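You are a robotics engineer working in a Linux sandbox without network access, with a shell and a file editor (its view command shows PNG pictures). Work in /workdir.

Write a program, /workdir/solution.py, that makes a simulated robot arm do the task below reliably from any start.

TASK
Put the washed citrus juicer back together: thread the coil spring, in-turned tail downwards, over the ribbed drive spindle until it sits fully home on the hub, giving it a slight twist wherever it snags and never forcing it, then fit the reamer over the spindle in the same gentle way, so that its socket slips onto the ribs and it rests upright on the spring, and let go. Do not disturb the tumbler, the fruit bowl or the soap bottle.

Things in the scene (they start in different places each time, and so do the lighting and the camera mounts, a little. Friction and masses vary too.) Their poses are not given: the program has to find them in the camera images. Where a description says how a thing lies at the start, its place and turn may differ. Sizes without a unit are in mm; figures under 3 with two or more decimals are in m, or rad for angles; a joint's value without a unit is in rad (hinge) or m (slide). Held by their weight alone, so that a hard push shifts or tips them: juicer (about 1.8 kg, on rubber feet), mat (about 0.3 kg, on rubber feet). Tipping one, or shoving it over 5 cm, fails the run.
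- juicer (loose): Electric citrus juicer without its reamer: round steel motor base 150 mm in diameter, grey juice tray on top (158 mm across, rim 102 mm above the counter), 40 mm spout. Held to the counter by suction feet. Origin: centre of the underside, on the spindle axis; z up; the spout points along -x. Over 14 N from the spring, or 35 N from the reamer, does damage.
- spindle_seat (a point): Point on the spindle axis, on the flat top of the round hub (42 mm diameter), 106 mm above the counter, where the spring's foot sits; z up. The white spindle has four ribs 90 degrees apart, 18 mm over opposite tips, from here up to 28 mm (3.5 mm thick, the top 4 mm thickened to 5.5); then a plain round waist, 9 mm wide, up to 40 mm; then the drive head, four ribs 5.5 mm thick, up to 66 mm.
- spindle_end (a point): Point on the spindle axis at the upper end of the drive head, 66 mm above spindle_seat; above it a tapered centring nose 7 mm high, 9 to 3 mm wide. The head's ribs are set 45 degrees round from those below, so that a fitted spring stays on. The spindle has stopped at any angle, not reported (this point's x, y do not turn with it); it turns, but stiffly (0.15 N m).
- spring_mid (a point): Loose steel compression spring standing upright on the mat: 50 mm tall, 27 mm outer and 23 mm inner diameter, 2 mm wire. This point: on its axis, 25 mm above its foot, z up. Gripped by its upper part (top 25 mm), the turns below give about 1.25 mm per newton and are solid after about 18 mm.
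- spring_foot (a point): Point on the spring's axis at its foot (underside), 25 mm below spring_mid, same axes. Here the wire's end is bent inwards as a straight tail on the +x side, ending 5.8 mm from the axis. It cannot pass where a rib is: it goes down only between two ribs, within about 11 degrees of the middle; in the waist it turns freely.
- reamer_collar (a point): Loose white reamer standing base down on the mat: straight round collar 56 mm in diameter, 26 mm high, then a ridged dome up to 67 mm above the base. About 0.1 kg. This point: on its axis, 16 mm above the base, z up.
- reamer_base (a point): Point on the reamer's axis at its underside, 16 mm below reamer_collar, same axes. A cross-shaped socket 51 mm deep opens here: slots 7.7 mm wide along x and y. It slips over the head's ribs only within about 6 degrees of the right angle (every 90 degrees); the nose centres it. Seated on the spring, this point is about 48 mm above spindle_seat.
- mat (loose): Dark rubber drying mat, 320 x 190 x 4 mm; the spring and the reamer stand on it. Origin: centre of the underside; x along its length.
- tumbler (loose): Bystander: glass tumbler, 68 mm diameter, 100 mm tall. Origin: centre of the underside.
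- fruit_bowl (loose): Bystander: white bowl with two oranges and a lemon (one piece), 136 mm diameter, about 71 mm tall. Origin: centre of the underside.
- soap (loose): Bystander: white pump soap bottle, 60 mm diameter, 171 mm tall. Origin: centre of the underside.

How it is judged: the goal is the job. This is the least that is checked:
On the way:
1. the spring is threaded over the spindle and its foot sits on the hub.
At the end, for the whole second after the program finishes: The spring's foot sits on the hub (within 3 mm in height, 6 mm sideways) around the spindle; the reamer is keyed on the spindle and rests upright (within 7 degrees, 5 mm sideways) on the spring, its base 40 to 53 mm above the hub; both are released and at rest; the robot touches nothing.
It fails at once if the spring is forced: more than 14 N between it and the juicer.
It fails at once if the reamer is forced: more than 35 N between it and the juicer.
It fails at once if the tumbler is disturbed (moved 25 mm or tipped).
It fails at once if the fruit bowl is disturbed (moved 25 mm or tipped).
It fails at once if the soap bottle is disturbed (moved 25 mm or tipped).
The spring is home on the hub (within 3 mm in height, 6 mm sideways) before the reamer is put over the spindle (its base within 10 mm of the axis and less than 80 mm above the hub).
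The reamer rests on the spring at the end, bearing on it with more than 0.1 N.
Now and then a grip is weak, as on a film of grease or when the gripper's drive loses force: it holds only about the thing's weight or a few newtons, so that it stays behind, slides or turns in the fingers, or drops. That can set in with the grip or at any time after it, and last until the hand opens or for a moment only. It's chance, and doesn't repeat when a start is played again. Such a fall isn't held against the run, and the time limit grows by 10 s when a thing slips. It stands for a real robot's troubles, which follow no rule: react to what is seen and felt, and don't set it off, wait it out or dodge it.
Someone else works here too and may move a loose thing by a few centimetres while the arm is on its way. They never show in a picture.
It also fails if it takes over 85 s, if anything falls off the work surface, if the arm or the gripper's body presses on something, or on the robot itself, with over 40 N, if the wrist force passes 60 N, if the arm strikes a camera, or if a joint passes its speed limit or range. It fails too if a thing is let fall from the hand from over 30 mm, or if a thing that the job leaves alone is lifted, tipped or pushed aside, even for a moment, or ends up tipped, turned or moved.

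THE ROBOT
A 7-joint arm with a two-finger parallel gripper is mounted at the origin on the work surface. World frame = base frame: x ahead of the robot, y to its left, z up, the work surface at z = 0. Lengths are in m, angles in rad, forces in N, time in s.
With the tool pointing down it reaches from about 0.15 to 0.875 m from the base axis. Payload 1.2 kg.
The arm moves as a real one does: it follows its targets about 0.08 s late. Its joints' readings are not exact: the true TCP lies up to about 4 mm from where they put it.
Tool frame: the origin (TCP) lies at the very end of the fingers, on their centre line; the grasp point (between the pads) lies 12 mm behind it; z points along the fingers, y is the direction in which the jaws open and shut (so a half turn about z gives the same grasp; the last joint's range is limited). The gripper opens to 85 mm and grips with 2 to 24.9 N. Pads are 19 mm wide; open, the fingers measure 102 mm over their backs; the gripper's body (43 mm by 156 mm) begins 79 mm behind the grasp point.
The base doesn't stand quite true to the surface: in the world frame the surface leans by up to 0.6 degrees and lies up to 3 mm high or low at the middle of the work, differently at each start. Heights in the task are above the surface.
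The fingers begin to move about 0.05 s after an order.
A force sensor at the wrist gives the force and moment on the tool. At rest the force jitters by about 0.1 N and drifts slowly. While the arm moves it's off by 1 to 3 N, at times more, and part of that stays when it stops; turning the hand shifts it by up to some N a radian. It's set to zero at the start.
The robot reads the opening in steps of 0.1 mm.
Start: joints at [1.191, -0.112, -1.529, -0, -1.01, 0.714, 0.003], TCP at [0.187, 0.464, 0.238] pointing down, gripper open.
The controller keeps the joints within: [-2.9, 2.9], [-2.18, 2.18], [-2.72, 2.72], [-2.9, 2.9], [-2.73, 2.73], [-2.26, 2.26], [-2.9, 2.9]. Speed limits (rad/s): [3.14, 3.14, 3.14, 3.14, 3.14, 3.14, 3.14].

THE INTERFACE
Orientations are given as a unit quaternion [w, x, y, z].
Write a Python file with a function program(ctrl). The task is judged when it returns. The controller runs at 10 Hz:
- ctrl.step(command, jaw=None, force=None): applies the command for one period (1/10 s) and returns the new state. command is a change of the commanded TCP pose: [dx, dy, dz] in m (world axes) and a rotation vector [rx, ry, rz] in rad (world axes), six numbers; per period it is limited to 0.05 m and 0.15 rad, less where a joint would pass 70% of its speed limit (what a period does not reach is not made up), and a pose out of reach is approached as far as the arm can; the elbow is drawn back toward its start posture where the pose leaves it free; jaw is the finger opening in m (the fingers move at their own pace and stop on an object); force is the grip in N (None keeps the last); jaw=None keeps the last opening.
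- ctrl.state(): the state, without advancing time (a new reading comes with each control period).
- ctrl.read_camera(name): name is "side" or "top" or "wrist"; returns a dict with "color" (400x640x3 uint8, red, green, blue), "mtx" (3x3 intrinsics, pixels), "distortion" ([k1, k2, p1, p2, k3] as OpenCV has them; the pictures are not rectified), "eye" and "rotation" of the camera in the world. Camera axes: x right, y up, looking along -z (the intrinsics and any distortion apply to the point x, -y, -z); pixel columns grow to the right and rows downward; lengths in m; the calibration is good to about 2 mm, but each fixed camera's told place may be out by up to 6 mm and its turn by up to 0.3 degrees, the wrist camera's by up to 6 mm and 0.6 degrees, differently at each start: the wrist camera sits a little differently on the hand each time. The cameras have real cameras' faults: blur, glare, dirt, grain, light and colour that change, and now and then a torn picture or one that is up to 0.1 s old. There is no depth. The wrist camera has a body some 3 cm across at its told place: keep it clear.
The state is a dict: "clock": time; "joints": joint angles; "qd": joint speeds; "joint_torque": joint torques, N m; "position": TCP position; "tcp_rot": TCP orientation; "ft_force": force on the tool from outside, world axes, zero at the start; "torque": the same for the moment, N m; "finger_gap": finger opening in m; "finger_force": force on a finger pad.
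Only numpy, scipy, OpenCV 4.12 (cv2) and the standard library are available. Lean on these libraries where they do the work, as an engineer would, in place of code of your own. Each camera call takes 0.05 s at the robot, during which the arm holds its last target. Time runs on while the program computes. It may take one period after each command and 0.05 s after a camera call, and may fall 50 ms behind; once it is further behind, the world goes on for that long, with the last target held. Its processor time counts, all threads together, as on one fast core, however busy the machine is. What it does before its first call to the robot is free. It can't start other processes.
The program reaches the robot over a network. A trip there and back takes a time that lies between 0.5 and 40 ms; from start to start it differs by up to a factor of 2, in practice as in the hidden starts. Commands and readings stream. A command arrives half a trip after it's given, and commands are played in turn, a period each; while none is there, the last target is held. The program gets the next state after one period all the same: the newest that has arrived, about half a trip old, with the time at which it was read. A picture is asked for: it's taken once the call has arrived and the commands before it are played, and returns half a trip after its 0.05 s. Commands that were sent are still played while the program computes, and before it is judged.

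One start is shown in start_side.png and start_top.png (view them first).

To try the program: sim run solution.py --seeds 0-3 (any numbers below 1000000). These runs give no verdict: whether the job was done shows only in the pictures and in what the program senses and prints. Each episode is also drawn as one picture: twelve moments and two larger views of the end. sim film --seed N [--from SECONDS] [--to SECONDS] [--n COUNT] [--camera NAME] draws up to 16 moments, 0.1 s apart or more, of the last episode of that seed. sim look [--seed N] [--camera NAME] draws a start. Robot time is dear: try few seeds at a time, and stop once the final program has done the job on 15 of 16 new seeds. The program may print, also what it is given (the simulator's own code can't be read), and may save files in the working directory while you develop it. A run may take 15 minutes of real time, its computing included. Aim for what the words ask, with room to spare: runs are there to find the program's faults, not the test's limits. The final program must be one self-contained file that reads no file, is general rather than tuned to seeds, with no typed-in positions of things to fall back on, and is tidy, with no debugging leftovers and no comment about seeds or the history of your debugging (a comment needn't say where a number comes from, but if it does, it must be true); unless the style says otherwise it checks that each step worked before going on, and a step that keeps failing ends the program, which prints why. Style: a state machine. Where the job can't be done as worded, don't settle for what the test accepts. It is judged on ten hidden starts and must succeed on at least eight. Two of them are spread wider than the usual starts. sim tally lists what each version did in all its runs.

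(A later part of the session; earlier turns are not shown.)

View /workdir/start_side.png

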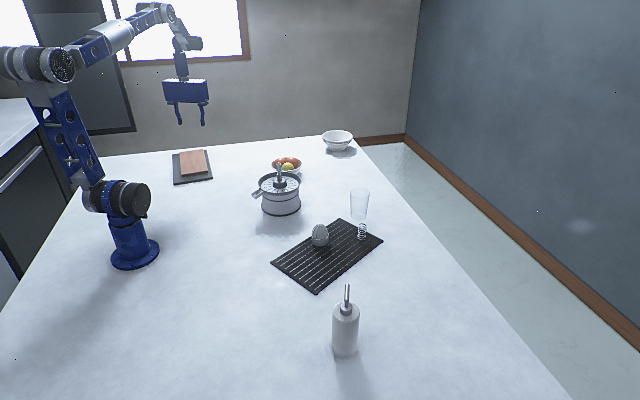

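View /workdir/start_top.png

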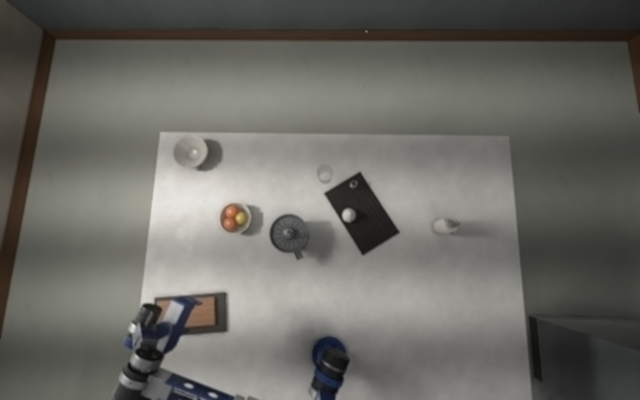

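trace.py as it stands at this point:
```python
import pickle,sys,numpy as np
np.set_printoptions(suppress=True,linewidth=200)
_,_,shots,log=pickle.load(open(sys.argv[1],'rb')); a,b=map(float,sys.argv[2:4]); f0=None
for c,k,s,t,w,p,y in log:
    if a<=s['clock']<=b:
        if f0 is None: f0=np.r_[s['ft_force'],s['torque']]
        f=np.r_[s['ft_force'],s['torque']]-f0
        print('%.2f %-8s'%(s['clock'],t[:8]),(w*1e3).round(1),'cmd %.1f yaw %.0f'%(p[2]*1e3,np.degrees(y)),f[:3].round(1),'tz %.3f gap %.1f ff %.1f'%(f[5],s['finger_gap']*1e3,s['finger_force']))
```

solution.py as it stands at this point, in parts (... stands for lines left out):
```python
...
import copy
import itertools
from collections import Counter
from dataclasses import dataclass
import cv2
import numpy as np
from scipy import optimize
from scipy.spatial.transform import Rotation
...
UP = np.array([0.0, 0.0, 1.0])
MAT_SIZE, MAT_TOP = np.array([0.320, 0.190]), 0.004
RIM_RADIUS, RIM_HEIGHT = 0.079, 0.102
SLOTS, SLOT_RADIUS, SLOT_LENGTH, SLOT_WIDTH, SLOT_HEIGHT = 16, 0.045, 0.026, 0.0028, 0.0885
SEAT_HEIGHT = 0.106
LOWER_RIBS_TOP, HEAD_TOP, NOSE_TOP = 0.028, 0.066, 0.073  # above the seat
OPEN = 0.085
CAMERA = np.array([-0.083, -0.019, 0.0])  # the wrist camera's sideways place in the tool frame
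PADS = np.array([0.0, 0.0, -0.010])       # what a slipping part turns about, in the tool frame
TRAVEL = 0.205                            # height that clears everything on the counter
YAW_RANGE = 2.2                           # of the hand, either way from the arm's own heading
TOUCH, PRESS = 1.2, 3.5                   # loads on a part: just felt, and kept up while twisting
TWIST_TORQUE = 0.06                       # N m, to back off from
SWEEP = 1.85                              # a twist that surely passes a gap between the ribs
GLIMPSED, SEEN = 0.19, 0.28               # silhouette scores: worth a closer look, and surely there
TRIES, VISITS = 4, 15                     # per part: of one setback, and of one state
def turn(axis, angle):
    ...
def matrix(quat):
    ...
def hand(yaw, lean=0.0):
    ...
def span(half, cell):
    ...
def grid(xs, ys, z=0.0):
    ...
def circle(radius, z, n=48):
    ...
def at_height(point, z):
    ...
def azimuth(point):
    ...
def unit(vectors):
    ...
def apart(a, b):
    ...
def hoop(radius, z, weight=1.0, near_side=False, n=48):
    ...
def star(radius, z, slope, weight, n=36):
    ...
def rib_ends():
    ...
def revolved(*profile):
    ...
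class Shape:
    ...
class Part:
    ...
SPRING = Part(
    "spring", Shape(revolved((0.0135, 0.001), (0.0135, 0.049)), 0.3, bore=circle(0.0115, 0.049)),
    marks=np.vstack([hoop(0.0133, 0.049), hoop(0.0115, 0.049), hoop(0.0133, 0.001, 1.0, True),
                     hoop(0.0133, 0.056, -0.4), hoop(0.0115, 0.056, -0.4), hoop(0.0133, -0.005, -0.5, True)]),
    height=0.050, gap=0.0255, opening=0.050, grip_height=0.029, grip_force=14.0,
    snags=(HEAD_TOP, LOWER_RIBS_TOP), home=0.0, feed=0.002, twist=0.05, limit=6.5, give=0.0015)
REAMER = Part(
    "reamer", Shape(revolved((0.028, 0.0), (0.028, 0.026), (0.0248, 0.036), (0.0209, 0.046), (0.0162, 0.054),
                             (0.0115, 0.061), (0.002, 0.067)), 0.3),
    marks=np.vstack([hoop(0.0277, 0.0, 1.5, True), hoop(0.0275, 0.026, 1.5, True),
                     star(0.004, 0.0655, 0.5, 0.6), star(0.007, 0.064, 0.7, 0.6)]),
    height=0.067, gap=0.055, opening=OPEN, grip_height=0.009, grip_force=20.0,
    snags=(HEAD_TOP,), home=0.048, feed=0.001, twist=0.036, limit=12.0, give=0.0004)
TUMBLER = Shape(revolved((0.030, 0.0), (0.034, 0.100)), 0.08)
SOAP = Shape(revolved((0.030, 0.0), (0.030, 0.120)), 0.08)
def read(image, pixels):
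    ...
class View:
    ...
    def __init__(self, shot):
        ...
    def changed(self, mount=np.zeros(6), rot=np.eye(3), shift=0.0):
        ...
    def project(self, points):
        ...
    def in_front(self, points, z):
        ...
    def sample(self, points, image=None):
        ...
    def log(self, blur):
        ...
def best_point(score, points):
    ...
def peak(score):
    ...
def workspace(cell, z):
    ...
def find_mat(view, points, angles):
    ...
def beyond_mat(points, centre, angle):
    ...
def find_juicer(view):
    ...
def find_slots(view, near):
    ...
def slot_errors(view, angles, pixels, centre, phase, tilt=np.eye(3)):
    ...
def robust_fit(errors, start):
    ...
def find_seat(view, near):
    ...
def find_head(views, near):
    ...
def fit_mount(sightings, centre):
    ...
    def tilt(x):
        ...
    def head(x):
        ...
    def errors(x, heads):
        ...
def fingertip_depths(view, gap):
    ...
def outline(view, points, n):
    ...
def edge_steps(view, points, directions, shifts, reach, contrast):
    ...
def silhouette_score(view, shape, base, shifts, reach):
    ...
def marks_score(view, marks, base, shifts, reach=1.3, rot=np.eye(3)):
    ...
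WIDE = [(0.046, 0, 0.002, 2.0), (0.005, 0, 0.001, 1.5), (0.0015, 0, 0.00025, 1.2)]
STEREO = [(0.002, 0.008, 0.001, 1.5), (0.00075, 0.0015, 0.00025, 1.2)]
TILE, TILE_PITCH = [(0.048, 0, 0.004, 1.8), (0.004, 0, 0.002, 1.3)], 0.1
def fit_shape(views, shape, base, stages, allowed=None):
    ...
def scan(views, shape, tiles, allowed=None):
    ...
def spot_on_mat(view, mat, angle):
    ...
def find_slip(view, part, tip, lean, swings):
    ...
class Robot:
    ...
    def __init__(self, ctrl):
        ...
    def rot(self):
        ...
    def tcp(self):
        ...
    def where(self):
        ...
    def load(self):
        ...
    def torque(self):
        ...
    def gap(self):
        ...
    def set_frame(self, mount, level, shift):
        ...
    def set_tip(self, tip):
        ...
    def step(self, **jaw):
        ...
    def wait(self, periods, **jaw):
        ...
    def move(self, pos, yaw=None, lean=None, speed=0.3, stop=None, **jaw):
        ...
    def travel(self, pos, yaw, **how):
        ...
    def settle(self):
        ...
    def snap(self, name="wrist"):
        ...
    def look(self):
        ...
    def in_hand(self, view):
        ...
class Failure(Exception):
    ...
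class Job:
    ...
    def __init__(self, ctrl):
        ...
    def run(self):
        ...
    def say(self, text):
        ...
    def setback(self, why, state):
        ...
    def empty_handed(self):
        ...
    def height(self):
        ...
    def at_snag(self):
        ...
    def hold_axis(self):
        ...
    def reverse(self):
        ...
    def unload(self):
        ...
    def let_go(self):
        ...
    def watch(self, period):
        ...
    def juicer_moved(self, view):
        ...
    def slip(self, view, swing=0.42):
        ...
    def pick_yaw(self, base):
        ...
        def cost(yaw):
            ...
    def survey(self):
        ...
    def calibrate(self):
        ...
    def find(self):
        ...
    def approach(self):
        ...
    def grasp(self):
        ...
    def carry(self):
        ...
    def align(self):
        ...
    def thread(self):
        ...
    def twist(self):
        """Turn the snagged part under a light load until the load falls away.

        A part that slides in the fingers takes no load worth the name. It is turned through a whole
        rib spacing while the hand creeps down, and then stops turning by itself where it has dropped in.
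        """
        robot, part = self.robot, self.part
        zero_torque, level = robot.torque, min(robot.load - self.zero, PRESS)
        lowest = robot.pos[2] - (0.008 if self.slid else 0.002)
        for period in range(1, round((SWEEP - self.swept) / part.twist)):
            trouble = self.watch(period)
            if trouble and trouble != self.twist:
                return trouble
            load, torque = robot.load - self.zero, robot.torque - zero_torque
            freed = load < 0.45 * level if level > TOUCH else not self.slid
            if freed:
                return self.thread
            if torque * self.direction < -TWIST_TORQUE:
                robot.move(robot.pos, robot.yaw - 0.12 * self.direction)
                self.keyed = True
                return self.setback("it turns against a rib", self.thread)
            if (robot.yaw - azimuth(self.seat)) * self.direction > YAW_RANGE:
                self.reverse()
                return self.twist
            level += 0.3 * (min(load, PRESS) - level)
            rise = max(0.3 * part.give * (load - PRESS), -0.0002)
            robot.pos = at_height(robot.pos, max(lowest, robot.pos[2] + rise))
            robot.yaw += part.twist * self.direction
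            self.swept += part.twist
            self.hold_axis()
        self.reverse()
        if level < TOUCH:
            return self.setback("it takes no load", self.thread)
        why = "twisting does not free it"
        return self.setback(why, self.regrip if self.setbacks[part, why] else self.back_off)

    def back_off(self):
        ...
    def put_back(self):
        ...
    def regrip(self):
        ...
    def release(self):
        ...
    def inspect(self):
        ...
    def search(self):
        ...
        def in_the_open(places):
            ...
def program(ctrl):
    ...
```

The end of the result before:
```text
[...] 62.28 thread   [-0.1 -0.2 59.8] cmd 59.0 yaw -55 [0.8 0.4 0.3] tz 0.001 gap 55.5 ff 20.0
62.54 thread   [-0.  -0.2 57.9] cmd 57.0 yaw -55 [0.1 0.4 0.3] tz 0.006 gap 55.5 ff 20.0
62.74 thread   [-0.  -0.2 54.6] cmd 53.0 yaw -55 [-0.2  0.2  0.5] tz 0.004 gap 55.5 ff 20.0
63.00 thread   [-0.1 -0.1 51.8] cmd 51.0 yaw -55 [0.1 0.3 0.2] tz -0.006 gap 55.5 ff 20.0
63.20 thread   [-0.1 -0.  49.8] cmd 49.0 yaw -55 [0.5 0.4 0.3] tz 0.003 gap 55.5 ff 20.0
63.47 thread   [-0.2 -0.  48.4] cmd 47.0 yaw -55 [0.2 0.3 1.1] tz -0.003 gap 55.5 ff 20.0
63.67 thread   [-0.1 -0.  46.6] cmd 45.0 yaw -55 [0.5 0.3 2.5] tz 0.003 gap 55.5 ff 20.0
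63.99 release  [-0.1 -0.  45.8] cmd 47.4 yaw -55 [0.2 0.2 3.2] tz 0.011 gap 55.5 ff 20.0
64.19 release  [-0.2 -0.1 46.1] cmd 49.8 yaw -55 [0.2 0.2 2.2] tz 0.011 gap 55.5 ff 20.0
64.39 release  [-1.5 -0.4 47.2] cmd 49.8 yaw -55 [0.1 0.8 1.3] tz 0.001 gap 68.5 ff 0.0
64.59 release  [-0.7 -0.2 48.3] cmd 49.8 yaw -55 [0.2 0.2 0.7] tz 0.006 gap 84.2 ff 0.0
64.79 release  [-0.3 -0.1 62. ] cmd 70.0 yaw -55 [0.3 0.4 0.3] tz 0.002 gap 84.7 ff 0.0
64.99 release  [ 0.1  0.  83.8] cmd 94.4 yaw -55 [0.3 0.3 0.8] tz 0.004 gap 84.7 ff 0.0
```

```bash
cd /workdir && cat > jt.py <<'E'
import pickle,sys,numpy as np
np.set_printoptions(precision=1,suppress=True,linewidth=200)
_,_,shots,log=pickle.load(open(sys.argv[1],'rb')); t0,t1=map(float,sys.argv[2:4]); q0=None
for i,(c,k,st,txt,w,p,y) in enumerate(log):
    if t0<=st['clock']<=t1 and i%2==0:
        q=np.array(st['joints']); q0=q if q0 is None else q0
        print('%.1f %-7s'%(st['clock'],txt[:7]),w*1000,'cmd',p*1000,'dq mrad',(q-q0)*1000,'tq',np.array(st['joint_torque']))
E
python3 jt.py d/r_1799218576_28107.pkl 51.8 58; echo;  python3 jt.py d/r_1799218576_28106.pkl 42.7 48.7
```

```text
52.0 thread  [ 0.  -0.2 66.2] cmd [ 0.  0. 65.] dq mrad [0. 0. 0. 0. 0. 0. 0.] tq [  0.7 -14.6  12.6  -0.5   1.6  -0.2   0. ]
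52.2 twist   [ 0.1 -0.1 66.1] cmd [ 0.  0. 64.] dq mrad [ 0.1 -0.2 -0.7 -0.1  1.1  0.2 11.4] tq [  0.8 -13.4  10.9  -0.5   1.4  -0.4   0. ]
52.4 twist   [ 0.4  0.1 66.1] cmd [-0.1  0.1 64.5] dq mrad [ 0.3 -0.2 -0.7 -0.1  1.3 -0.5 79.1] tq [  0.8 -14.   11.2  -0.5   1.3  -0.3   0. ]
52.7 twist   [ 0.6  0.2 66. ] cmd [-0.4 -0.  65. ] dq mrad [  0.3  -0.2  -0.8  -0.1   1.5  -1.2 151.9] tq [  0.8 -14.8  10.5  -0.4   0.8  -0.3   0. ]
52.9 twist   [ 0.7  0.2 66. ] cmd [-0.9 -0.1 65.6] dq mrad [  0.4  -0.2  -0.8  -0.1   1.6  -1.5 223.4] tq [  0.8 -16.7  10.3  -0.4   0.6  -0.2   0.1]
53.1 twist   [ 0.8  0.2 66. ] cmd [-1.4 -0.3 66.2] dq mrad [  0.3  -0.5  -1.   -0.1   0.6  -3.3 295.9] tq [  0.7 -18.3  10.1  -0.4   0.6  -0.1   0.1]
53.3 twist   [ 0.8  0.2 66. ] cmd [-2.  -0.4 66.8] dq mrad [  0.4  -1.5  -2.   -0.1  -0.6  -6.2 367.5] tq [  0.7 -18.8  10.5  -0.4   0.6  -0.    0. ]
53.6 twist   [ 0.2  0.1 66.1] cmd [-2.  -0.6 67.2] dq mrad [  0.3  -2.7  -3.1  -0.1  -0.9  -5.9 440. ] tq [  0.5 -19.7  10.9  -0.4   0.4   0.5   0. ]
53.8 twist   [-0.4  0.  66. ] cmd [-2.  -0.6 67.3] dq mrad [  0.4  -2.9  -3.2   0.   -1.7  -5.1 511.5] tq [  0.4 -19.7  11.1  -0.3   0.5   0.4   0. ]
54.0 twist   [-1.6 -0.2 66. ] cmd [-1.5 -0.6 67.3] dq mrad [  0.4  -3.   -3.3   0.1  -2.8  -2.7 583.9] tq [  0.2 -19.3  12.   -0.3   0.6   0.4   0. ]
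54.2 twist   [-2.  -0.3 65.9] cmd [-0.3 -0.4 67.1] dq mrad [  0.4  -3.   -3.3   0.2  -3.   -1.6 655.3] tq [  0.  -15.   14.1  -0.3   1.    0.3   0. ]
54.5 twist   [-2.3 -0.3 65.9] cmd [ 1.2 -0.2 67.1] dq mrad [  0.4  -1.3  -1.7   0.3  -2.6   1.6 727.4] tq [ -0.5 -12.9  16.4  -0.4   1.4   0.2   0. ]
54.7 twist   [-2.1 -0.3 65.9] cmd [ 2.  -0.  67.3] dq mrad [  0.4   1.8   1.7   0.2  -1.7   6.4 798.8] tq [ -0.4 -13.2  16.5  -0.4   1.4   0.2   0. ]
55.0 twist   [-1.7 -0.2 65.9] cmd [ 2.   0.1 67.2] dq mrad [  0.4   3.5   3.4   0.1  -1.6   7.2 871.8] tq [ -0.6 -13.7  17.2  -0.4   1.6  -0.2   0. ]
55.1 twist   [-1.1 -0.1 65.7] cmd [ 2.   0.3 66.9] dq mrad [  0.4   4.    3.4   0.1  -0.9   6.2 948.8] tq [ -0.5 -13.7  17.   -0.4   1.5  -0.2   0. ]
55.4 twist   [-0.4  0.  65.8] cmd [ 2.   0.3 66.7] dq mrad [   0.4    4.7    4.3   -0.    -0.8    4.9 1015. ] tq [ -0.7 -13.8  17.3  -0.4   1.6  -0.3   0. ]
55.6 twist   [-0.   0.1 66. ] cmd [ 2.   0.3 66.5] dq mrad [   0.4    4.7    4.7   -0.    -0.4    4.6 1086.4] tq [ -0.8 -13.6  16.9  -0.4   1.6  -0.3   0. ]
55.9 twist   [ 0.5  0.1 66.1] cmd [ 1.9  0.2 66.4] dq mrad [   0.2    4.9    5.     0.    -0.3    3.6 1159.2] tq [ -0.9 -13.6  17.   -0.3   1.7  -0.4   0. ]
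56.1 twist   [ 0.8  0.1 66.1] cmd [ 1.5  0.1 66.3] dq mrad [  -0.     4.9    5.    -0.    -0.1    2.9 1230.7] tq [ -0.8 -15.   16.2  -0.3   1.6  -0.3   0. ]
56.4 twist   [ 1.1  0.1 66.1] cmd [ 0.9  0.  66.3] dq mrad [  -0.2    4.8    5.    -0.    -0.2    1.8 1303.5] tq [ -0.8 -17.6  14.9  -0.3   1.5  -0.4   0. ]
56.5 twist   [ 1.4  0.1 66.1] cmd [ 0.1 -0.  66.2] dq mrad [  -0.2    4.8    5.    -0.1   -0.2    1.1 1375.2] tq [ -0.7 -20.5  13.3  -0.3   1.2  -0.4   0. ]
56.8 twist   [ 1.2  0.1 66.2] cmd [-0.9 -0.1 66.3] dq mrad [  -0.2    2.5    2.7   -0.1   -0.5   -1.6 1448.1] tq [ -0.5 -21.4  12.4  -0.2   1.   -0.2   0. ]
57.0 twist   [ 1.2  0.  66.1] cmd [-0.4 -0.  65.2] dq mrad [  -0.2    1.6    1.5   -0.1   -0.1   -2.3 1487.6] tq [ -0.4 -20.3  11.4  -0.2   1.1  -0.2   0.1]
57.2 twist   [ 1.   0.  66.2] cmd [-1.2 -0.  65.2] dq mrad [  -0.2   -0.7   -0.9   -0.1   -0.2   -4.9 1555.9] tq [ -0.2 -20.2  11.6  -0.1   0.8  -0.2   0. ]
57.5 twist   [ 0.8 -0.1 66.2] cmd [-1.9 -0.  65.3] dq mrad [  -0.3   -3.1   -3.4   -0.1   -0.5   -7.4 1628.6] tq [  0.2 -20.   11.3  -0.1   0.6   0.2   0. ]
57.7 twist   [ 0.3 -0.2 66.1] cmd [-2.   0.  65.3] dq mrad [  -0.4   -3.9   -4.3   -0.1   -0.8   -7.3 1700.4] tq [  0.3 -20.   11.3  -0.1   0.7   0.1   0. ]
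58.0 twist   [-0.2 -0.3 66.1] cmd [-2.   0.2 65.4] dq mrad [  -0.3   -4.1   -4.5   -0.1   -1.1   -6.2 1773. ] tq [  0.8 -19.7  11.    0.    0.6   0.4   0. ]

42.9 thread  [-0.1  0.3 68.8] cmd [ 0.  0. 67.] dq mrad [0. 0. 0. 0. 0. 0. 0.] tq [ -0.8 -17.3  12.1  -0.6   1.9  -0.5   0. ]
43.1 twist   [ 0.8  0.1 68.8] cmd [-0.1 -0.2 67.2] dq mrad [-0.2 -0.1 -0.4  0.   1.  -2.1 43.3] tq [ -0.8 -16.6  11.3  -0.5   1.8  -0.5   0. ]
43.4 twist   [ 1.2 -0.2 68.7] cmd [-0.7 -0.2 67.6] dq mrad [ -0.4  -0.2  -0.8  -0.    1.8  -2.9 118.3] tq [ -0.8 -18.8  10.4  -0.5   1.2  -0.4   0.1]
43.6 twist   [ 1.3 -0.3 68.7] cmd [-1.6 -0.1 68.4] dq mrad [ -0.6  -0.5  -1.2  -0.    2.2  -3.5 186.8] tq [ -0.8 -21.1   9.9  -0.5   0.8  -0.3   0.1]
43.9 twist   [ 1.2 -0.5 68.7] cmd [-2.   0.2 69.2] dq mrad [ -0.9  -1.7  -2.5  -0.1   1.5  -5.7 262.1] tq [ -0.6 -21.8  10.5  -0.5   0.6  -0.1   0. ]
44.1 twist   [ 1.1 -0.6 68.7] cmd [-2.   0.5 69.7] dq mrad [ -1.1  -1.8  -2.6  -0.    1.   -6.1 331.4] tq [ -0.2 -22.   11.1  -0.5   0.7   0.1   0. ]
44.3 twist   [ 0.8 -0.8 68.7] cmd [-2.   1.  70.3] dq mrad [ -1.5  -2.2  -2.7  -0.1  -0.3  -7.  407.7] tq [  0.7 -23.3  11.3  -0.4   0.6   0.4   0. ]
44.5 twist   [-0.2 -0.6 68.6] cmd [-2.   1.5 70.4] dq mrad [ -1.3  -2.5  -2.9  -0.1  -1.6  -5.9 477.2] tq [  1.  -23.6  11.6  -0.4   0.8   0.3   0. ]
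44.8 twist   [-0.6 -0.1 68.7] cmd [-1.8  1.9 70.5] dq mrad [ -0.6  -2.7  -3.1  -0.2  -1.8  -4.7 553.3] tq [  1.2 -24.4  11.9  -0.3   0.7   0.5   0. ]
45.0 twist   [-0.9  0.7 68.7] cmd [-1.3  1.7 70.2] dq mrad [  0.3  -2.8  -3.1  -0.1  -2.1  -4.  622.3] tq [  0.9 -22.8  12.6  -0.3   0.8   0.4   0. ]
45.2 twist   [-0.9  1.  68.7] cmd [-0.7  1.2 69.9] dq mrad [  0.7  -2.7  -3.1   0.1  -1.7  -3.  696.8] tq [  0.6 -20.6  14.5  -0.3   1.    0.6   0. ]
45.5 twist   [-1.   1.4 68.8] cmd [-0.   0.5 69.6] dq mrad [  1.3  -2.8  -3.1   0.1  -1.5  -2.2 764.8] tq [ -0.1 -17.7  16.   -0.2   1.2   0.6   0. ]
45.7 twist   [-1.   2.  68.8] cmd [ 0.7 -0.6 69.5] dq mrad [  2.2  -1.4  -1.5   0.   -1.3   0.  838.7] tq [ -0.8 -16.6  17.2  -0.1   1.3   0.4   0. ]
45.9 twist   [-0.5  2.1 68.8] cmd [ 1.3 -2.  69.3] dq mrad [  2.5   1.5   1.9  -0.   -1.6   2.2 905.7] tq [ -0.8 -16.4  17.1  -0.1   1.5   0.2   0. ]
46.2 twist   [-0.1  1.7 68.8] cmd [ 1.6 -2.  69.2] dq mrad [  1.7   3.4   4.    0.6  -0.8   4.1 980.2] tq [ -1.1 -16.6  17.3  -0.2   1.6   0.    0. ]
46.4 twist   [ 0.3  0.8 68.8] cmd [ 1.6 -2.  69.1] dq mrad [   0.2    4.2    4.8    0.7   -0.2    4.  1048.9] tq [ -1.  -16.6  17.1  -0.2   1.6  -0.    0. ]
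46.6 twist   [ 0.5  0.2 68.8] cmd [ 1.3 -2.  69. ] dq mrad [  -0.8    4.1    4.8    0.8   -0.1    3.3 1124.1] tq [ -1.2 -16.9  17.   -0.3   1.6  -0.2   0. ]
46.8 twist   [ 0.5 -0.6 68.8] cmd [ 1.  -1.9 69. ] dq mrad [  -1.8    4.1    4.8    0.7    0.     3.  1192.8] tq [ -1.  -18.1  16.4  -0.3   1.5  -0.2   0. ]
47.1 twist   [ 0.5 -0.8 68.8] cmd [ 0.7 -1.4 68.8] dq mrad [  -2.2    4.1    4.8    0.6    0.     2.9 1268.5] tq [ -0.9 -20.   15.   -0.3   1.3  -0.2   0. ]
47.3 twist   [ 0.5 -0.9 68.8] cmd [ 0.3 -0.9 68.7] dq mrad [  -2.2    4.1    4.8    0.5    0.     2.8 1338. ] tq [ -0.4 -21.6  13.9  -0.3   1.2  -0.2   0. ]
47.5 twist   [ 0.6 -0.9 68.8] cmd [-0.1 -0.2 68.8] dq mrad [  -2.3    4.     4.8    0.5   -0.2    2.2 1414.1] tq [  0.2 -24.2  11.9  -0.3   1.   -0.2   0.1]
47.7 twist   [ 0.4 -1.  68.8] cmd [-0.4  0.4 68.7] dq mrad [  -2.5    2.8    3.4    0.5   -0.4    0.7 1483.8] tq [  0.9 -24.2  12.   -0.3   0.9  -0.2   0. ]
48.0 twist   [ 0.2 -1.1 68.8] cmd [-0.7  1.2 68.5] dq mrad [  -2.7    0.9    1.2    0.5   -0.8   -1.6 1560. ] tq [  0.8 -23.8  11.8  -0.2   0.9  -0.2   0. ]
48.2 twist   [-0.  -1.1 68.8] cmd [-0.8  1.9 68.6] dq mrad [  -2.8   -0.6   -0.5    0.5   -1.2   -3.2 1629.9] tq [  0.8 -23.8  11.8  -0.2   0.9  -0.2   0. ]
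48.5 twist   [-0.3 -1.1 68.8] cmd [-0.8  2.  68.6] dq mrad [  -2.8   -1.2   -1.1    0.5   -1.4   -3.5 1705.6] tq [  0.8 -23.7  11.8  -0.2   0.9  -0.1   0. ]
48.7 twist   [-0.5 -1.  68.8] cmd [-0.5  2.  68.5] dq mrad [  -2.8   -1.3   -1.3    0.5   -1.5   -3.1 1774.4] tq [  0.9 -23.2  12.   -0.2   1.   -0.    0. ]
```

```bash
cd /workdir && python3 - <<'E'
s=open('solution.py').read()
a="rise = max(0.3 * part.give * (load - PRESS), -0.0002)"
s=s.replace(a,"rise = max(0.3 * part.give * (load - np.clip(load, *BAND)), -0.0002)")
open('exp.py','w').write(s)
E
cat > fT.py <<'E'
# test rig: repeated keying trials with the reamer alone
BAND = [3.5, 3.5]; GAIN = [1.0, 0.35]
def hold_axis(self):
    robot = self.robot
    lead = GAIN[0] * (robot.pos - self.seat) + GAIN[1] * (self.seat - robot.where)
    robot.pos = at_height(self.seat + np.clip(lead, -0.002, 0.002), robot.pos[2])
    ERR.append(apart(self.seat, robot.where)); LOAD.append(robot.load - self.zero)
    robot.step()
Job.hold_axis = hold_axis
ERR, LOAD = [], []
VISITS = TRIES = 99
VAR = [([3.0, 7.0], [0.0, 0.0]), ([3.0, 7.0], [0.7, 0.3]), ([3.0, 7.0], [0.5, 0.75])]
_init = Job.__init__
def init(self, c):
    _init(self, c); self.part = REAMER; self.n = 0; self.y0 = None; BAND[:], GAIN[:] = VAR[0]
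Job.__init__ = init
_watch = Job.watch
def watch(self, period):
    if self.height() < 0.0595: return self.again
    return None
Job.watch = watch
def again(self, ok=True):
    r = self.robot
    if ERR: print('TRIAL var', self.n % 3, 'ok' if ok else 'MISS', 'yaw %.0f' % np.degrees(r.yaw), 'n', len(ERR), 'err mean %.1f max %.1f' % (1e3*np.mean(ERR), 1e3*max(ERR)), 'load %.1f..%.1f' % (np.percentile(LOAD,15), max(LOAD)))
    ERR.clear(); LOAD.clear(); self.n += 1; BAND[:], GAIN[:] = VAR[self.n % 3]
    if r.state['clock'] > 77: return None
    r.move(at_height(r.pos, self.seat[2] + 0.085), speed=0.1)
    self.direction = 1.0 if r.yaw < azimuth(self.seat) else -1.0
    r.move(at_height(self.seat, r.pos[2]), r.yaw + 0.5 * self.direction)
    r.move(self.seat + UP * (NOSE_TOP + 0.005), speed=0.06); r.settle()
    self.zero, self.swept, self.keyed = r.load, 0.0, False
    return self.thread
Job.again = again
def back_off(self): return again(self, False)
Job.back_off = Job.regrip = back_off
E
cat exp.py rec.py fT.py > dev.py; sim run dev.py --seeds 101-102 > out.txt; grep -e '^seed' -e TRIAL -e REC -e peaks -e Error out.txt
```

```text
seed 101: ran (81.73 s, 1.99 s of it while the program computed)
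  peaks (forces smoothed over 0.04 s; joint_speed as a share of its limit): {'wrist_N': 8.04, 'joint_speed': 0.47}
    REC d/r_1799218820_10695.pkl
    TRIAL var 0 ok yaw 18 n 20 err mean 1.0 max 1.2 load 2.4..3.8
    TRIAL var 1 ok yaw -72 n 30 err mean 1.4 max 1.7 load 5.6..8.5
    TRIAL var 2 MISS yaw 60 n 50 err mean 1.3 max 1.7 load 5.7..9.1
    TRIAL var 0 ok yaw 19 n 6 err mean 0.9 max 1.4 load 4.6..5.7
    TRIAL var 1 ok yaw -72 n 30 err mean 1.4 max 1.7 load 6.4..8.9
    TRIAL var 2 MISS yaw 60 n 50 err mean 1.2 max 1.6 load 5.3..8.6
    TRIAL var 0 ok yaw 17 n 7 err mean 0.7 max 1.1 load 2.7..4.8
    TRIAL var 1 ok yaw -72 n 29 err mean 1.2 max 1.6 load 5.1..8.0
    TRIAL var 2 MISS yaw 60 n 50 err mean 1.1 max 1.6 load 5.6..8.4
    TRIAL var 0 ok yaw 17 n 7 err mean 0.7 max 1.1 load 3.0..4.8
seed 102: ran (82.28 s, 3.48 s of it while the program computed)
  peaks (forces smoothed over 0.04 s; joint_speed as a share of its limit): {'wrist_N': 8.55, 'joint_speed': 0.45}; upsets: ['juicer was moved 26 mm at 7.2 s']
    REC d/r_1799218820_10696.pkl
    TRIAL var 1 ok yaw 33 n 29 err mean 1.0 max 1.3 load 5.6..7.7
    TRIAL var 2 ok yaw -57 n 30 err mean 1.1 max 1.4 load 6.0..8.6
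    TRIAL var 0 ok yaw 33 n 30 err mean 0.9 max 1.0 load 4.0..5.2
    TRIAL var 1 MISS yaw -99 n 50 err mean 1.1 max 1.5 load 5.8..9.5
    TRIAL var 2 ok yaw -58 n 6 err mean 0.8 max 1.4 load 5.5..7.1
    TRIAL var 0 ok yaw 35 n 31 err mean 0.9 max 1.0 load 3.0..5.0
    TRIAL var 1 ok yaw -58 n 31 err mean 0.9 max 1.3 load 4.6..6.3
    TRIAL var 2 ok yaw 35 n 31 err mean 0.9 max 1.1 load 5.5..9.4
seed 101 drawn, picture: /workdir/pics/film_43_101.png
seed 102 drawn, picture: /workdir/pics/film_43_102.png
```

```bash
cd /workdir && python3 jt.py d/r_1799218820_10695.pkl 21 48 | cut -c1-120 | grep -v -e align -e carry > a.txt; python3 trace.py d/r_1799218820_10695.pkl 21 50 | awk 'NR%2==0' | cut -c1-90
```

```text
21.17 carry    [-58.8 155.4 100. ] cmd 99.0 yaw 65 [-0.4  0.9  0.4] tz 0.009 gap 55.5 ff 2
21.37 carry    [-39.  102.9  99.9] cmd 99.0 yaw 63 [0.2 0.3 1.9] tz -0.004 gap 55.5 ff 20.
21.57 carry    [-19.4  48.4  99.8] cmd 99.0 yaw 61 [-1.1  1.2  0.1] tz -0.003 gap 55.5 ff 
21.77 carry    [-5.4 11.  99.5] cmd 99.0 yaw 60 [1.4 1.3 1.5] tz -0.008 gap 55.5 ff 20.0
21.97 align    [-0.5 -0.9 99. ] cmd 99.0 yaw 60 [1.  0.7 1.2] tz -0.004 gap 55.5 ff 20.0
22.17 align    [-0.4 -0.2 99.2] cmd 99.0 yaw 60 [0.9 0.7 1. ] tz 0.005 gap 55.5 ff 20.0
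22.43 align    [ 0.1  0.3 98.5] cmd 93.5 yaw 60 [0.5 0.6 1.4] tz 0.005 gap 55.5 ff 20.0
22.62 align    [ 1.9  0.1 89.5] cmd 83.4 yaw 60 [1.4 0.1 0.9] tz 0.009 gap 55.5 ff 20.0
22.82 align    [-0.3  0.6 79.5] cmd 78.0 yaw 60 [0.9 0.5 0.9] tz 0.004 gap 55.5 ff 20.0
23.02 align    [-0.2  0.5 78. ] cmd 78.0 yaw 60 [0.8 0.8 0.8] tz -0.005 gap 55.5 ff 20.0
23.23 thread   [ 0.1  0.4 77.5] cmd 76.0 yaw 60 [0.4 0.6 0.8] tz -0.003 gap 55.5 ff 20.0
23.43 thread   [-0.2  0.5 73.7] cmd 72.0 yaw 60 [0.9 0.7 0.9] tz 0.004 gap 55.5 ff 20.0
23.62 thread   [-0.2  0.5 69.8] cmd 69.0 yaw 60 [0.8 0.8 0.8] tz 0.002 gap 55.5 ff 20.0
23.82 thread   [-0.   0.5 67.8] cmd 67.0 yaw 60 [0.4 0.5 0.9] tz 0.003 gap 55.5 ff 20.0
24.02 twist    [ 0.2  0.4 67.3] cmd 65.9 yaw 58 [-0.7  1.3  4.5] tz 0.013 gap 55.5 ff 20.0
24.23 twist    [ 0.8  0.3 67.3] cmd 65.9 yaw 53 [0.4 1.6 4.6] tz 0.011 gap 55.5 ff 20.0
24.43 twist    [ 1.   0.1 67.3] cmd 65.9 yaw 49 [1.  1.  3.7] tz 0.006 gap 55.5 ff 20.0
24.62 twist    [ 1.1  0.1 67.3] cmd 65.9 yaw 45 [1.3 0.4 3.9] tz 0.023 gap 55.5 ff 20.0
24.82 twist    [ 1.1  0.  67.3] cmd 65.8 yaw 41 [0.8 0.6 3.2] tz 0.003 gap 55.5 ff 20.0
25.02 twist    [ 1.1  0.  67.3] cmd 65.7 yaw 37 [1.1 0.9 4.1] tz 0.008 gap 55.5 ff 20.0
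25.23 twist    [ 1.2  0.  67.3] cmd 65.7 yaw 33 [1.2 0.1 3.7] tz 0.009 gap 55.5 ff 20.0
25.43 twist    [ 1.2  0.  67.2] cmd 65.6 yaw 29 [ 1.5 -0.3  3.6] tz 0.008 gap 55.5 ff 20.0
25.62 twist    [ 1.2  0.  67.1] cmd 65.6 yaw 25 [2.  0.2 4.2] tz 0.005 gap 55.5 ff 20.0
25.82 twist    [ 1.1  0.1 67. ] cmd 65.5 yaw 20 [0.9 0.8 3.1] tz 0.006 gap 55.5 ff 20.0
26.02 thread   [ 0.1  0.3 64.9] cmd 64.4 yaw 18 [2.4 0.5 0.8] tz 0.007 gap 55.5 ff 20.0
26.23 thread   [-0.3  0.3 62.6] cmd 62.4 yaw 18 [1.3 0.9 0.7] tz 0.019 gap 55.5 ff 20.0
26.43 thread   [-0.1  0.2 60.9] cmd 60.4 yaw 18 [1.8 1.1 1.1] tz 0.006 gap 55.5 ff 20.0
26.62 thread   [-0.1  0.2 59.1] cmd 58.4 yaw 18 [1.3 0.6 0.7] tz 0.001 gap 55.5 ff 20.0
26.82 again    [-0.8  0.3 60.1] cmd 71.7 yaw 18 [0.5 0.8 0.1] tz -0.001 gap 55.5 ff 20.0
27.02 again    [-0.5  0.1 77.9] cmd 85.0 yaw 18 [ 2.2 -0.3  1.9] tz -0.002 gap 55.5 ff 20.
27.23 again    [ 0.1 -0.  83.9] cmd 85.0 yaw 11 [1.8 1.2 0.7] tz 0.011 gap 55.5 ff 20.0
27.43 again    [-0.2  0.  83.9] cmd 85.0 yaw -3 [2.7 0.6 0.6] tz 0.006 gap 55.5 ff 20.0
27.62 again    [-0.2  0.1 83.9] cmd 85.0 yaw -10 [1.9 0.6 0.5] tz -0.021 gap 55.5 ff 20.0
27.82 again    [ 0.2  0.1 83.9] cmd 79.8 yaw -10 [2.2 0.2 1.3] tz -0.013 gap 55.5 ff 20.0
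28.02 again    [ 0.9  0.  80.1] cmd 78.0 yaw -10 [2.2 0.2 0.8] tz -0.003 gap 55.5 ff 20.0
28.23 again    [ 0.1  0.1 78.9] cmd 78.0 yaw -10 [1.8 0.3 0.7] tz 0.001 gap 55.5 ff 20.0
28.43 thread   [ 0.1  0.1 78.1] cmd 76.0 yaw -10 [2.1 0.2 1.5] tz -0.006 gap 55.5 ff 20.0
28.62 thread   [-0.   0.2 74.7] cmd 72.0 yaw -10 [2.6 0.6 0.7] tz -0.015 gap 55.5 ff 20.0
28.82 thread   [ 0.   0.3 70.7] cmd 68.0 yaw -10 [1.5 0.3 0.8] tz -0.010 gap 55.5 ff 20.0
29.02 thread   [-0.1  0.2 67.4] cmd 66.0 yaw -10 [1.9 0.5 2.2] tz -0.006 gap 55.5 ff 20.0
29.23 twist    [ 0.1  0.2 67.2] cmd 65.0 yaw -12 [0.8 0.6 6.1] tz 0.045 gap 55.5 ff 20.0
29.43 twist    [ 0.6 -0.  67.3] cmd 65.0 yaw -16 [1.6 0.  6.2] tz -0.005 gap 55.5 ff 20.0
29.62 twist    [ 0.9 -0.2 67.2] cmd 65.0 yaw -21 [1.8 0.9 6.8] tz -0.007 gap 55.5 ff 20.0
29.82 twist    [ 1.2 -0.3 67.2] cmd 65.0 yaw -25 [2.1 0.1 7.6] tz -0.006 gap 55.5 ff 20.0
30.02 twist    [ 1.4 -0.4 67.2] cmd 65.0 yaw -29 [1.6 0.3 8.5] tz -0.013 gap 55.5 ff 20.0
30.23 twist    [ 1.5 -0.4 67.2] cmd 65.2 yaw -33 [ 1.7 -0.5  9.3] tz -0.016 gap 55.5 ff 20
30.43 twist    [ 1.6 -0.4 67.2] cmd 65.5 yaw -37 [ 2.  -0.3  8.7] tz -0.020 gap 55.5 ff 20
30.62 twist    [ 1.6 -0.5 67.2] cmd 65.6 yaw -41 [2.2 0.3 9.5] tz -0.023 gap 55.5 ff 20.0
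30.82 twist    [ 1.6 -0.5 67.2] cmd 65.9 yaw -45 [ 2.6 -0.5  8.9] tz -0.024 gap 55.5 ff 20
31.02 twist    [ 1.6 -0.6 67.1] cmd 66.0 yaw -49 [ 1.9 -1.1  8.1] tz -0.035 gap 55.5 ff 20
31.23 twist    [ 1.6 -0.6 67.1] cmd 66.1 yaw -54 [ 2.4 -0.6  7.1] tz -0.031 gap 55.5 ff 20
31.43 twist    [ 1.6 -0.6 67.1] cmd 66.1 yaw -58 [ 1.3 -0.7  7.9] tz -0.041 gap 55.5 ff 20
31.62 twist    [ 1.6 -0.6 67. ] cmd 66.2 yaw -62 [ 2.2 -1.7  7.7] tz -0.049 gap 55.5 ff 20
31.82 twist    [ 1.5 -0.7 66.9] cmd 66.2 yaw -66 [ 2.2 -1.6  7.3] tz -0.048 gap 55.5 ff 20
32.02 twist    [ 1.3 -0.8 66.7] cmd 66.2 yaw -70 [ 2.  -1.5  6.8] tz -0.039 gap 55.5 ff 20
32.23 thread   [-0.9  0.6 64.1] cmd 65.2 yaw -72 [ 1.4 -1.   0.8] tz -0.066 gap 55.5 ff 20
32.42 thread   [-0.  -0.2 63. ] cmd 63.2 yaw -72 [ 2.1 -1.   0.6] tz -0.062 gap 55.5 ff 20
32.62 thread   [ 0.4 -0.2 62.6] cmd 61.2 yaw -72 [ 2.4 -1.1  1.1] tz -0.064 gap 55.5 ff 20
32.83 thread   [ 0.1 -0.2 60.2] cmd 59.2 yaw -72 [ 2.  -0.3  1.1] tz -0.058 gap 55.5 ff 20
33.02 again    [-0.2 -0.1 58.6] cmd 61.0 yaw -72 [ 2.3 -0.8  0.8] tz -0.063 gap 55.5 ff 20
33.23 again    [-1.5  0.1 64.3] cmd 75.6 yaw -72 [ 2.2 -0.7  0.6] tz -0.057 gap 55.5 ff 20
33.42 again    [-0.5 -0.3 80.3] cmd 85.0 yaw -72 [ 1.3 -0.4  1.3] tz -0.060 gap 55.5 ff 20
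33.62 again    [-0.3 -0.3 84.2] cmd 85.0 yaw -65 [2.  0.5 1.5] tz -0.073 gap 55.5 ff 20.0
33.83 again    [-0.4 -0.3 84.2] cmd 85.0 yaw -51 [ 2.8 -0.7  1.4] tz -0.065 gap 55.5 ff 20
34.02 again    [-0.5 -0.3 84.2] cmd 85.0 yaw -43 [1.7 0.1 1.5] tz -0.043 gap 55.5 ff 20.0
34.23 again    [-0.2 -0.3 84.2] cmd 79.8 yaw -43 [ 2.2 -0.4  1. ] tz -0.044 gap 55.5 ff 20
34.42 again    [ 0.7 -0.1 80.5] cmd 78.0 yaw -43 [2.1 0.2 0.7] tz -0.033 gap 55.5 ff 20.0
34.62 again    [ 0.1  0.1 79.3] cmd 78.0 yaw -43 [ 2.3 -0.6  1.2] tz -0.035 gap 55.5 ff 20
34.83 thread   [ 0.1  0.2 78.5] cmd 76.0 yaw -43 [ 2.3 -0.2  1.1] tz -0.034 gap 55.5 ff 20
35.02 thread   [-0.1  0.2 74.8] cmd 72.0 yaw -43 [2.2 0.1 1.3] tz -0.043 gap 55.5 ff 20.0
35.23 thread   [-0.2  0.3 70.2] cmd 69.0 yaw -43 [ 2.3 -0.2  0.8] tz -0.044 gap 55.5 ff 20
35.42 thread   [-0.   0.3 67.9] cmd 67.0 yaw -43 [ 2.5 -0.1  1.4] tz -0.045 gap 55.5 ff 20
35.62 thread   [ 0.1  0.2 67.3] cmd 65.0 yaw -43 [1.4 0.1 5.4] tz -0.038 gap 55.5 ff 20.0
35.83 twist    [ 0.5  0.1 67.2] cmd 65.0 yaw -39 [1.5 0.2 7.5] tz -0.048 gap 55.5 ff 20.0
36.02 twist    [ 1.   0.1 67.1] cmd 65.1 yaw -35 [1.3 0.3 8.9] tz -0.057 gap 55.5 ff 20.0
36.23 twist    [ 1.2  0.1 67.1] cmd 65.4 yaw -31 [1.5 0.9 9.1] tz -0.047 gap 55.5 ff 20.0
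36.42 twist    [ 1.3  0.1 67.2] cmd 65.7 yaw -27 [ 1.3 -0.   8.7] tz -0.042 gap 55.5 ff 20
36.62 twist    [ 1.3  0.2 67.2] cmd 66.0 yaw -23 [1.7 1.  9.2] tz -0.038 gap 55.5 ff 20.0
36.83 twist    [ 1.3  0.2 67.2] cmd 66.2 yaw -19 [ 1.9 -0.1  8.7] tz -0.022 gap 55.5 ff 20
37.02 twist    [ 1.3  0.3 67.2] cmd 66.4 yaw -15 [1.6 0.  8.6] tz -0.022 gap 55.5 ff 20.0
37.23 twist    [ 1.3  0.4 67.2] cmd 66.5 yaw -10 [2.  0.2 8.7] tz -0.022 gap 55.5 ff 20.0
37.42 twist    [ 1.3  0.5 67.1] cmd 66.7 yaw -6 [1.3 0.3 8.6] tz -0.017 gap 55.5 ff 20.0
37.62 twist    [ 1.3  0.6 67.1] cmd 66.8 yaw -2 [2.1 1.  7.7] tz -0.007 gap 55.5 ff 20.0
37.83 twist    [ 1.3  0.7 67.1] cmd 66.8 yaw 2 [1.8 1.  7.2] tz -0.019 gap 55.5 ff 20.0
38.02 twist    [ 1.3  0.9 67.1] cmd 66.8 yaw 6 [1.  1.2 7.5] tz -0.009 gap 55.5 ff 20.0
38.23 twist    [ 1.3  1.  67. ] cmd 66.8 yaw 10 [1.8 0.9 7. ] tz -0.002 gap 55.5 ff 20.0
38.42 twist    [ 1.3  1.2 67. ] cmd 66.8 yaw 14 [1.5 0.4 7. ] tz -0.015 gap 55.5 ff 20.0
38.62 twist    [ 1.2  1.2 67. ] cmd 66.8 yaw 18 [1.6 1.  6.8] tz -0.016 gap 55.5 ff 20.0
38.83 twist    [ 1.2  1.2 67. ] cmd 66.8 yaw 23 [1.5 0.9 7.5] tz -0.013 gap 55.5 ff 20.0
39.02 twist    [ 1.   1.1 67. ] cmd 66.8 yaw 27 [1.3 0.7 6.1] tz -0.003 gap 55.5 ff 20.0
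39.23 twist    [ 0.7  0.9 66.9] cmd 66.8 yaw 31 [1.  0.1 6. ] tz -0.003 gap 55.5 ff 20.0
39.42 twist    [ 0.8  0.8 67. ] cmd 66.8 yaw 35 [0.7 0.7 7.6] tz 0.001 gap 55.5 ff 20.0
39.62 twist    [ 0.8  0.8 67. ] cmd 66.8 yaw 39 [0.8 1.7 7.5] tz -0.012 gap 55.5 ff 20.0
39.83 twist    [ 0.8  0.8 67.1] cmd 66.8 yaw 43 [-0.1  1.8  7.2] tz -0.006 gap 55.5 ff 20.
40.02 twist    [ 0.8  0.8 67.1] cmd 66.8 yaw 47 [0.4 1.  9.1] tz -0.005 gap 55.5 ff 20.0
40.23 twist    [ 0.8  0.8 67.1] cmd 67.0 yaw 51 [0.2 1.6 8.8] tz -0.023 gap 55.5 ff 20.0
40.42 twist    [ 0.8  0.8 67.1] cmd 67.1 yaw 56 [0.5 0.4 8.4] tz -0.003 gap 55.5 ff 20.0
40.62 twist    [ 0.7  0.7 67.1] cmd 67.3 yaw 60 [-0.3  1.1  9.3] tz -0.014 gap 55.5 ff 20.
40.83 back_off [ 0.4  0.7 67.5] cmd 76.2 yaw 60 [1.4 1.1 0.9] tz 0.011 gap 55.5 ff 20.0
41.02 back_off [-2.7 -0.7 77.2] cmd 85.0 yaw 60 [1.1 0.3 0.9] tz 0.002 gap 55.5 ff 20.0
41.23 back_off [-0.9 -1.3 83.1] cmd 85.0 yaw 52 [0.7 0.  0.2] tz 0.004 gap 55.5 ff 20.0
41.42 back_off [-0.8 -1.4 83.7] cmd 85.0 yaw 38 [-0.3  0.1  0.8] tz 0.004 gap 55.5 ff 20.0
41.62 back_off [-0.6 -1.5 84.4] cmd 85.0 yaw 31 [1.4 0.7 0.7] tz 0.011 gap 55.5 ff 20.0
41.83 back_off [-0.5 -1.4 84.5] cmd 79.8 yaw 31 [1.2 1.2 0.5] tz -0.005 gap 55.5 ff 20.0
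42.02 back_off [ 1.5 -0.9 81.4] cmd 78.0 yaw 31 [1.3 1.4 1.1] tz 0.010 gap 55.5 ff 20.0
42.23 back_off [ 0.  -0.2 79.4] cmd 78.0 yaw 31 [1.1 1.1 1.4] tz 0.015 gap 55.5 ff 20.0
42.42 back_off [-0.5  0.2 78.3] cmd 78.0 yaw 31 [1.5 0.7 0.7] tz 0.008 gap 55.5 ff 20.0
42.62 thread   [-0.5  0.2 77.6] cmd 76.0 yaw 31 [1.3 0.4 1. ] tz 0.017 gap 55.5 ff 20.0
42.83 thread   [-0.3  0.2 73.3] cmd 72.0 yaw 31 [1.5 1.1 1. ] tz 0.008 gap 55.5 ff 20.0
43.02 thread   [-0.2  0.2 69.5] cmd 69.0 yaw 31 [1.6 0.9 1.1] tz 0.010 gap 55.5 ff 20.0
43.23 thread   [-0.   0.2 67.6] cmd 67.0 yaw 31 [1.5 0.8 1. ] tz 0.011 gap 55.5 ff 20.0
43.42 thread   [ 0.1  0.2 67.1] cmd 65.0 yaw 31 [0.4 0.8 4.9] tz 0.010 gap 55.5 ff 20.0
43.62 twist    [ 0.9  0.2 66.8] cmd 65.0 yaw 27 [0.5 0.5 6. ] tz -0.005 gap 55.5 ff 20.0
43.83 twist    [ 1.3  0.  66.9] cmd 65.0 yaw 23 [0.7 0.9 5.8] tz 0.020 gap 55.5 ff 20.0
44.02 twist    [ 1.2 -0.1 66.5] cmd 65.0 yaw 19 [1.2 0.3 1.6] tz -0.003 gap 55.5 ff 20.0
44.23 thread   [-0.3  0.3 62.6] cmd 63.0 yaw 19 [1.9 0.7 0.9] tz -0.000 gap 55.5 ff 20.0
44.42 thread   [-0.3  0.1 61.1] cmd 61.0 yaw 19 [1.7 1.  1.5] tz 0.004 gap 55.5 ff 20.0
44.62 thread   [-0.1 -0.  59.5] cmd 59.0 yaw 19 [1.9 0.7 1.2] tz -0.000 gap 55.5 ff 20.0
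44.83 again    [-0.9  0.1 60.5] cmd 72.0 yaw 19 [ 2.7  0.6 -0.3] tz 0.007 gap 55.5 ff 20.0
45.02 again    [-0.5 -0.2 77.9] cmd 85.0 yaw 19 [1.7 1.2 0.5] tz -0.004 gap 55.5 ff 20.0
45.23 again    [ 0.1 -0.3 83.7] cmd 85.0 yaw 11 [2.1 1.  0.8] tz 0.005 gap 55.5 ff 20.0
45.42 again    [-0.2 -0.3 83.8] cmd 85.0 yaw -3 [ 1.2  1.2 -0.2] tz -0.010 gap 55.5 ff 20.
45.62 again    [-0.2 -0.2 83.7] cmd 85.0 yaw -10 [1.4 0.3 1. ] tz -0.017 gap 55.5 ff 20.0
45.83 again    [ 0.1 -0.3 83.7] cmd 79.8 yaw -10 [1.9 0.2 1.2] tz -0.000 gap 55.5 ff 20.0
46.02 again    [ 0.9 -0.3 80.1] cmd 78.0 yaw -10 [1.9 0.5 1. ] tz -0.013 gap 55.5 ff 20.0
46.23 again    [ 0.1 -0.2 78.8] cmd 78.0 yaw -10 [2.  0.4 1.2] tz -0.007 gap 55.5 ff 20.0
46.42 thread   [ 0.1 -0.2 78. ] cmd 76.0 yaw -10 [2.3 0.3 1.2] tz -0.011 gap 55.5 ff 20.0
46.62 thread   [-0.1 -0.1 74.5] cmd 72.0 yaw -10 [1.8 0.6 1.4] tz -0.015 gap 55.5 ff 20.0
46.83 thread   [-0.1 -0.  70.8] cmd 69.0 yaw -10 [1.5 0.3 0.4] tz -0.013 gap 55.5 ff 20.0
47.02 thread   [-0.1 -0.  68. ] cmd 67.0 yaw -10 [2.  0.4 0.9] tz -0.014 gap 55.5 ff 20.0
47.23 thread   [ 0.1 -0.  67.3] cmd 65.0 yaw -10 [1.5 0.7 4.9] tz -0.013 gap 55.5 ff 20.0
47.42 twist    [ 0.4 -0.1 67.2] cmd 65.0 yaw -14 [0.4 0.3 7.5] tz 0.003 gap 55.5 ff 20.0
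47.62 twist    [ 0.9 -0.2 67.2] cmd 65.0 yaw -18 [1.  0.1 8.2] tz -0.001 gap 55.5 ff 20.0
47.83 twist    [ 1.2 -0.3 67.2] cmd 65.0 yaw -22 [1.3 0.2 8. ] tz 0.000 gap 55.5 ff 20.0
48.02 twist    [ 1.4 -0.3 67.1] cmd 65.2 yaw -27 [1.5 0.1 9.1] tz -0.016 gap 55.5 ff 20.0
48.23 twist    [ 1.6 -0.4 67.1] cmd 65.5 yaw -31 [ 2.1 -0.9  9.6] tz -0.005 gap 55.5 ff 20
48.42 twist    [ 1.7 -0.4 67.2] cmd 65.8 yaw -35 [ 1.8 -0.6 10. ] tz -0.019 gap 55.5 ff 20
48.62 twist    [ 1.7 -0.4 67.2] cmd 66.1 yaw -39 [ 1.9 -0.3  8.3] tz -0.019 gap 55.5 ff 20
48.83 twist    [ 1.7 -0.4 67.2] cmd 66.3 yaw -43 [ 2.4 -1.   8.5] tz -0.023 gap 55.5 ff 20
49.02 twist    [ 1.6 -0.4 67.1] cmd 66.3 yaw -47 [ 2.1 -0.7  8.6] tz -0.029 gap 55.5 ff 20
49.23 twist    [ 1.6 -0.4 67.1] cmd 66.4 yaw -51 [ 1.8 -1.3  8. ] tz -0.030 gap 55.5 ff 20
49.42 twist    [ 1.6 -0.4 67.1] cmd 66.4 yaw -55 [ 2.7 -1.3  8.3] tz -0.032 gap 55.5 ff 20
49.62 twist    [ 1.5 -0.4 67. ] cmd 66.4 yaw -60 [ 2.1 -1.3  7.9] tz -0.040 gap 55.5 ff 20
49.83 twist    [ 1.5 -0.5 66.9] cmd 66.4 yaw -64 [ 2.3 -0.8  7.7] tz -0.059 gap 55.5 ff 20
```

```bash
cd /workdir && python3 - <<'E'
s=open('exp.py').read()
a="        lowest = robot.pos[2] - (0.008 if self.slid else 0.002)\n"
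s=s.replace(a,"        robot.pos = at_height(robot.pos, max(robot.pos[2], robot.where[2] - 0.0011))\n"+a)
open('exp.py','w').write(s)
t=open('fT.py').read()
t=t.replace("robot.pos = at_height(self.seat + np.clip(lead, -0.002, 0.002), robot.pos[2])","robot.pos = at_height(self.seat + np.clip(lead, -0.002, 0.002) - GAIN[2] * unit(self.seat * [1, 1, 0]), robot.pos[2])")
t=t.replace("GAIN = [1.0, 0.35]","GAIN = [0,0,0]")
for i,v in enumerate(["[0,0,0]","[0,0,0.0008]"]):
    import re
    u=re.sub(r"VAR = .*","VAR = [([2.0,5.0],%s)]*3"%v,t)
    open('dev%d.py'%i,'w').write(s+open('rec.py').read()+u)
E
(sim run dev0.py --seeds 101 > o0.txt & sim run dev1.py --seeds 101 > o1.txt; wait); grep -e '^seed' -e TRIAL -e REC -e peaks -e Error o0.txt o1.txt
```

```text
o0.txt:seed 101: ran (78.88 s, 2.63 s of it while the program computed)
o0.txt:  peaks (forces smoothed over 0.04 s; joint_speed as a share of its limit): {'wrist_N': 24.64, 'joint_speed': 0.47}
o0.txt:    REC d/r_1799219014_13349.pkl
o0.txt:    TRIAL var 0 ok yaw 18 n 20 err mean 1.2 max 1.6 load 3.2..5.9
o0.txt:    TRIAL var 1 ok yaw -5 n 1 err mean 0.3 max 0.3 load 4.5..4.5
o0.txt:    TRIAL var 2 MISS yaw -32 n 99 err mean 3.7 max 4.9 load 3.4..7.3
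o0.txt:    TRIAL var 0 ok yaw 94 n 47 err mean 4.7 max 7.6 load 1.6..7.9
o0.txt:    TRIAL var 1 MISS yaw -38 n 50 err mean 3.9 max 4.5 load 2.9..4.9
o0.txt:    TRIAL var 2 MISS yaw 94 n 50 err mean 3.2 max 4.2 load 2.2..7.7
o0.txt:    TRIAL var 0 MISS yaw -38 n 50 err mean 3.8 max 4.4 load 2.7..4.5
o0.txt:seed 101 drawn, picture: /workdir/pics/film_45_101.png
o1.txt:seed 101: ran (81.27 s, 1.93 s of it while the program computed)
o1.txt:  peaks (forces smoothed over 0.04 s; joint_speed as a share of its limit): {'wrist_N': 24.15, 'joint_speed': 0.47}
o1.txt:    REC d/r_1799219013_13347.pkl
o1.txt:    TRIAL var 0 ok yaw 25 n 17 err mean 1.0 max 1.5 load 3.7..5.7
o1.txt:    TRIAL var 1 ok yaw -64 n 29 err mean 0.8 max 1.3 load 4.8..7.0
o1.txt:    TRIAL var 2 ok yaw 25 n 29 err mean 0.5 max 1.1 load 4.5..7.1
o1.txt:    TRIAL var 0 ok yaw -64 n 29 err mean 0.8 max 1.1 load 5.0..7.2
o1.txt:    TRIAL var 1 ok yaw 27 n 30 err mean 0.6 max 1.5 load 4.8..7.7
o1.txt:    TRIAL var 2 ok yaw -62 n 29 err mean 0.7 max 0.8 load 5.0..8.2
o1.txt:    TRIAL var 0 ok yaw 27 n 29 err mean 0.4 max 1.4 load 3.5..8.7
o1.txt:    TRIAL var 1 ok yaw 3 n 1 err mean 0.2 max 0.2 load 4.3..4.3
o1.txt:    TRIAL var 2 MISS yaw -129 n 50 err mean 3.0 max 4.0 load 3.6..7.4
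o1.txt:seed 101 drawn, picture: /workdir/pics/film_44_101.png
```

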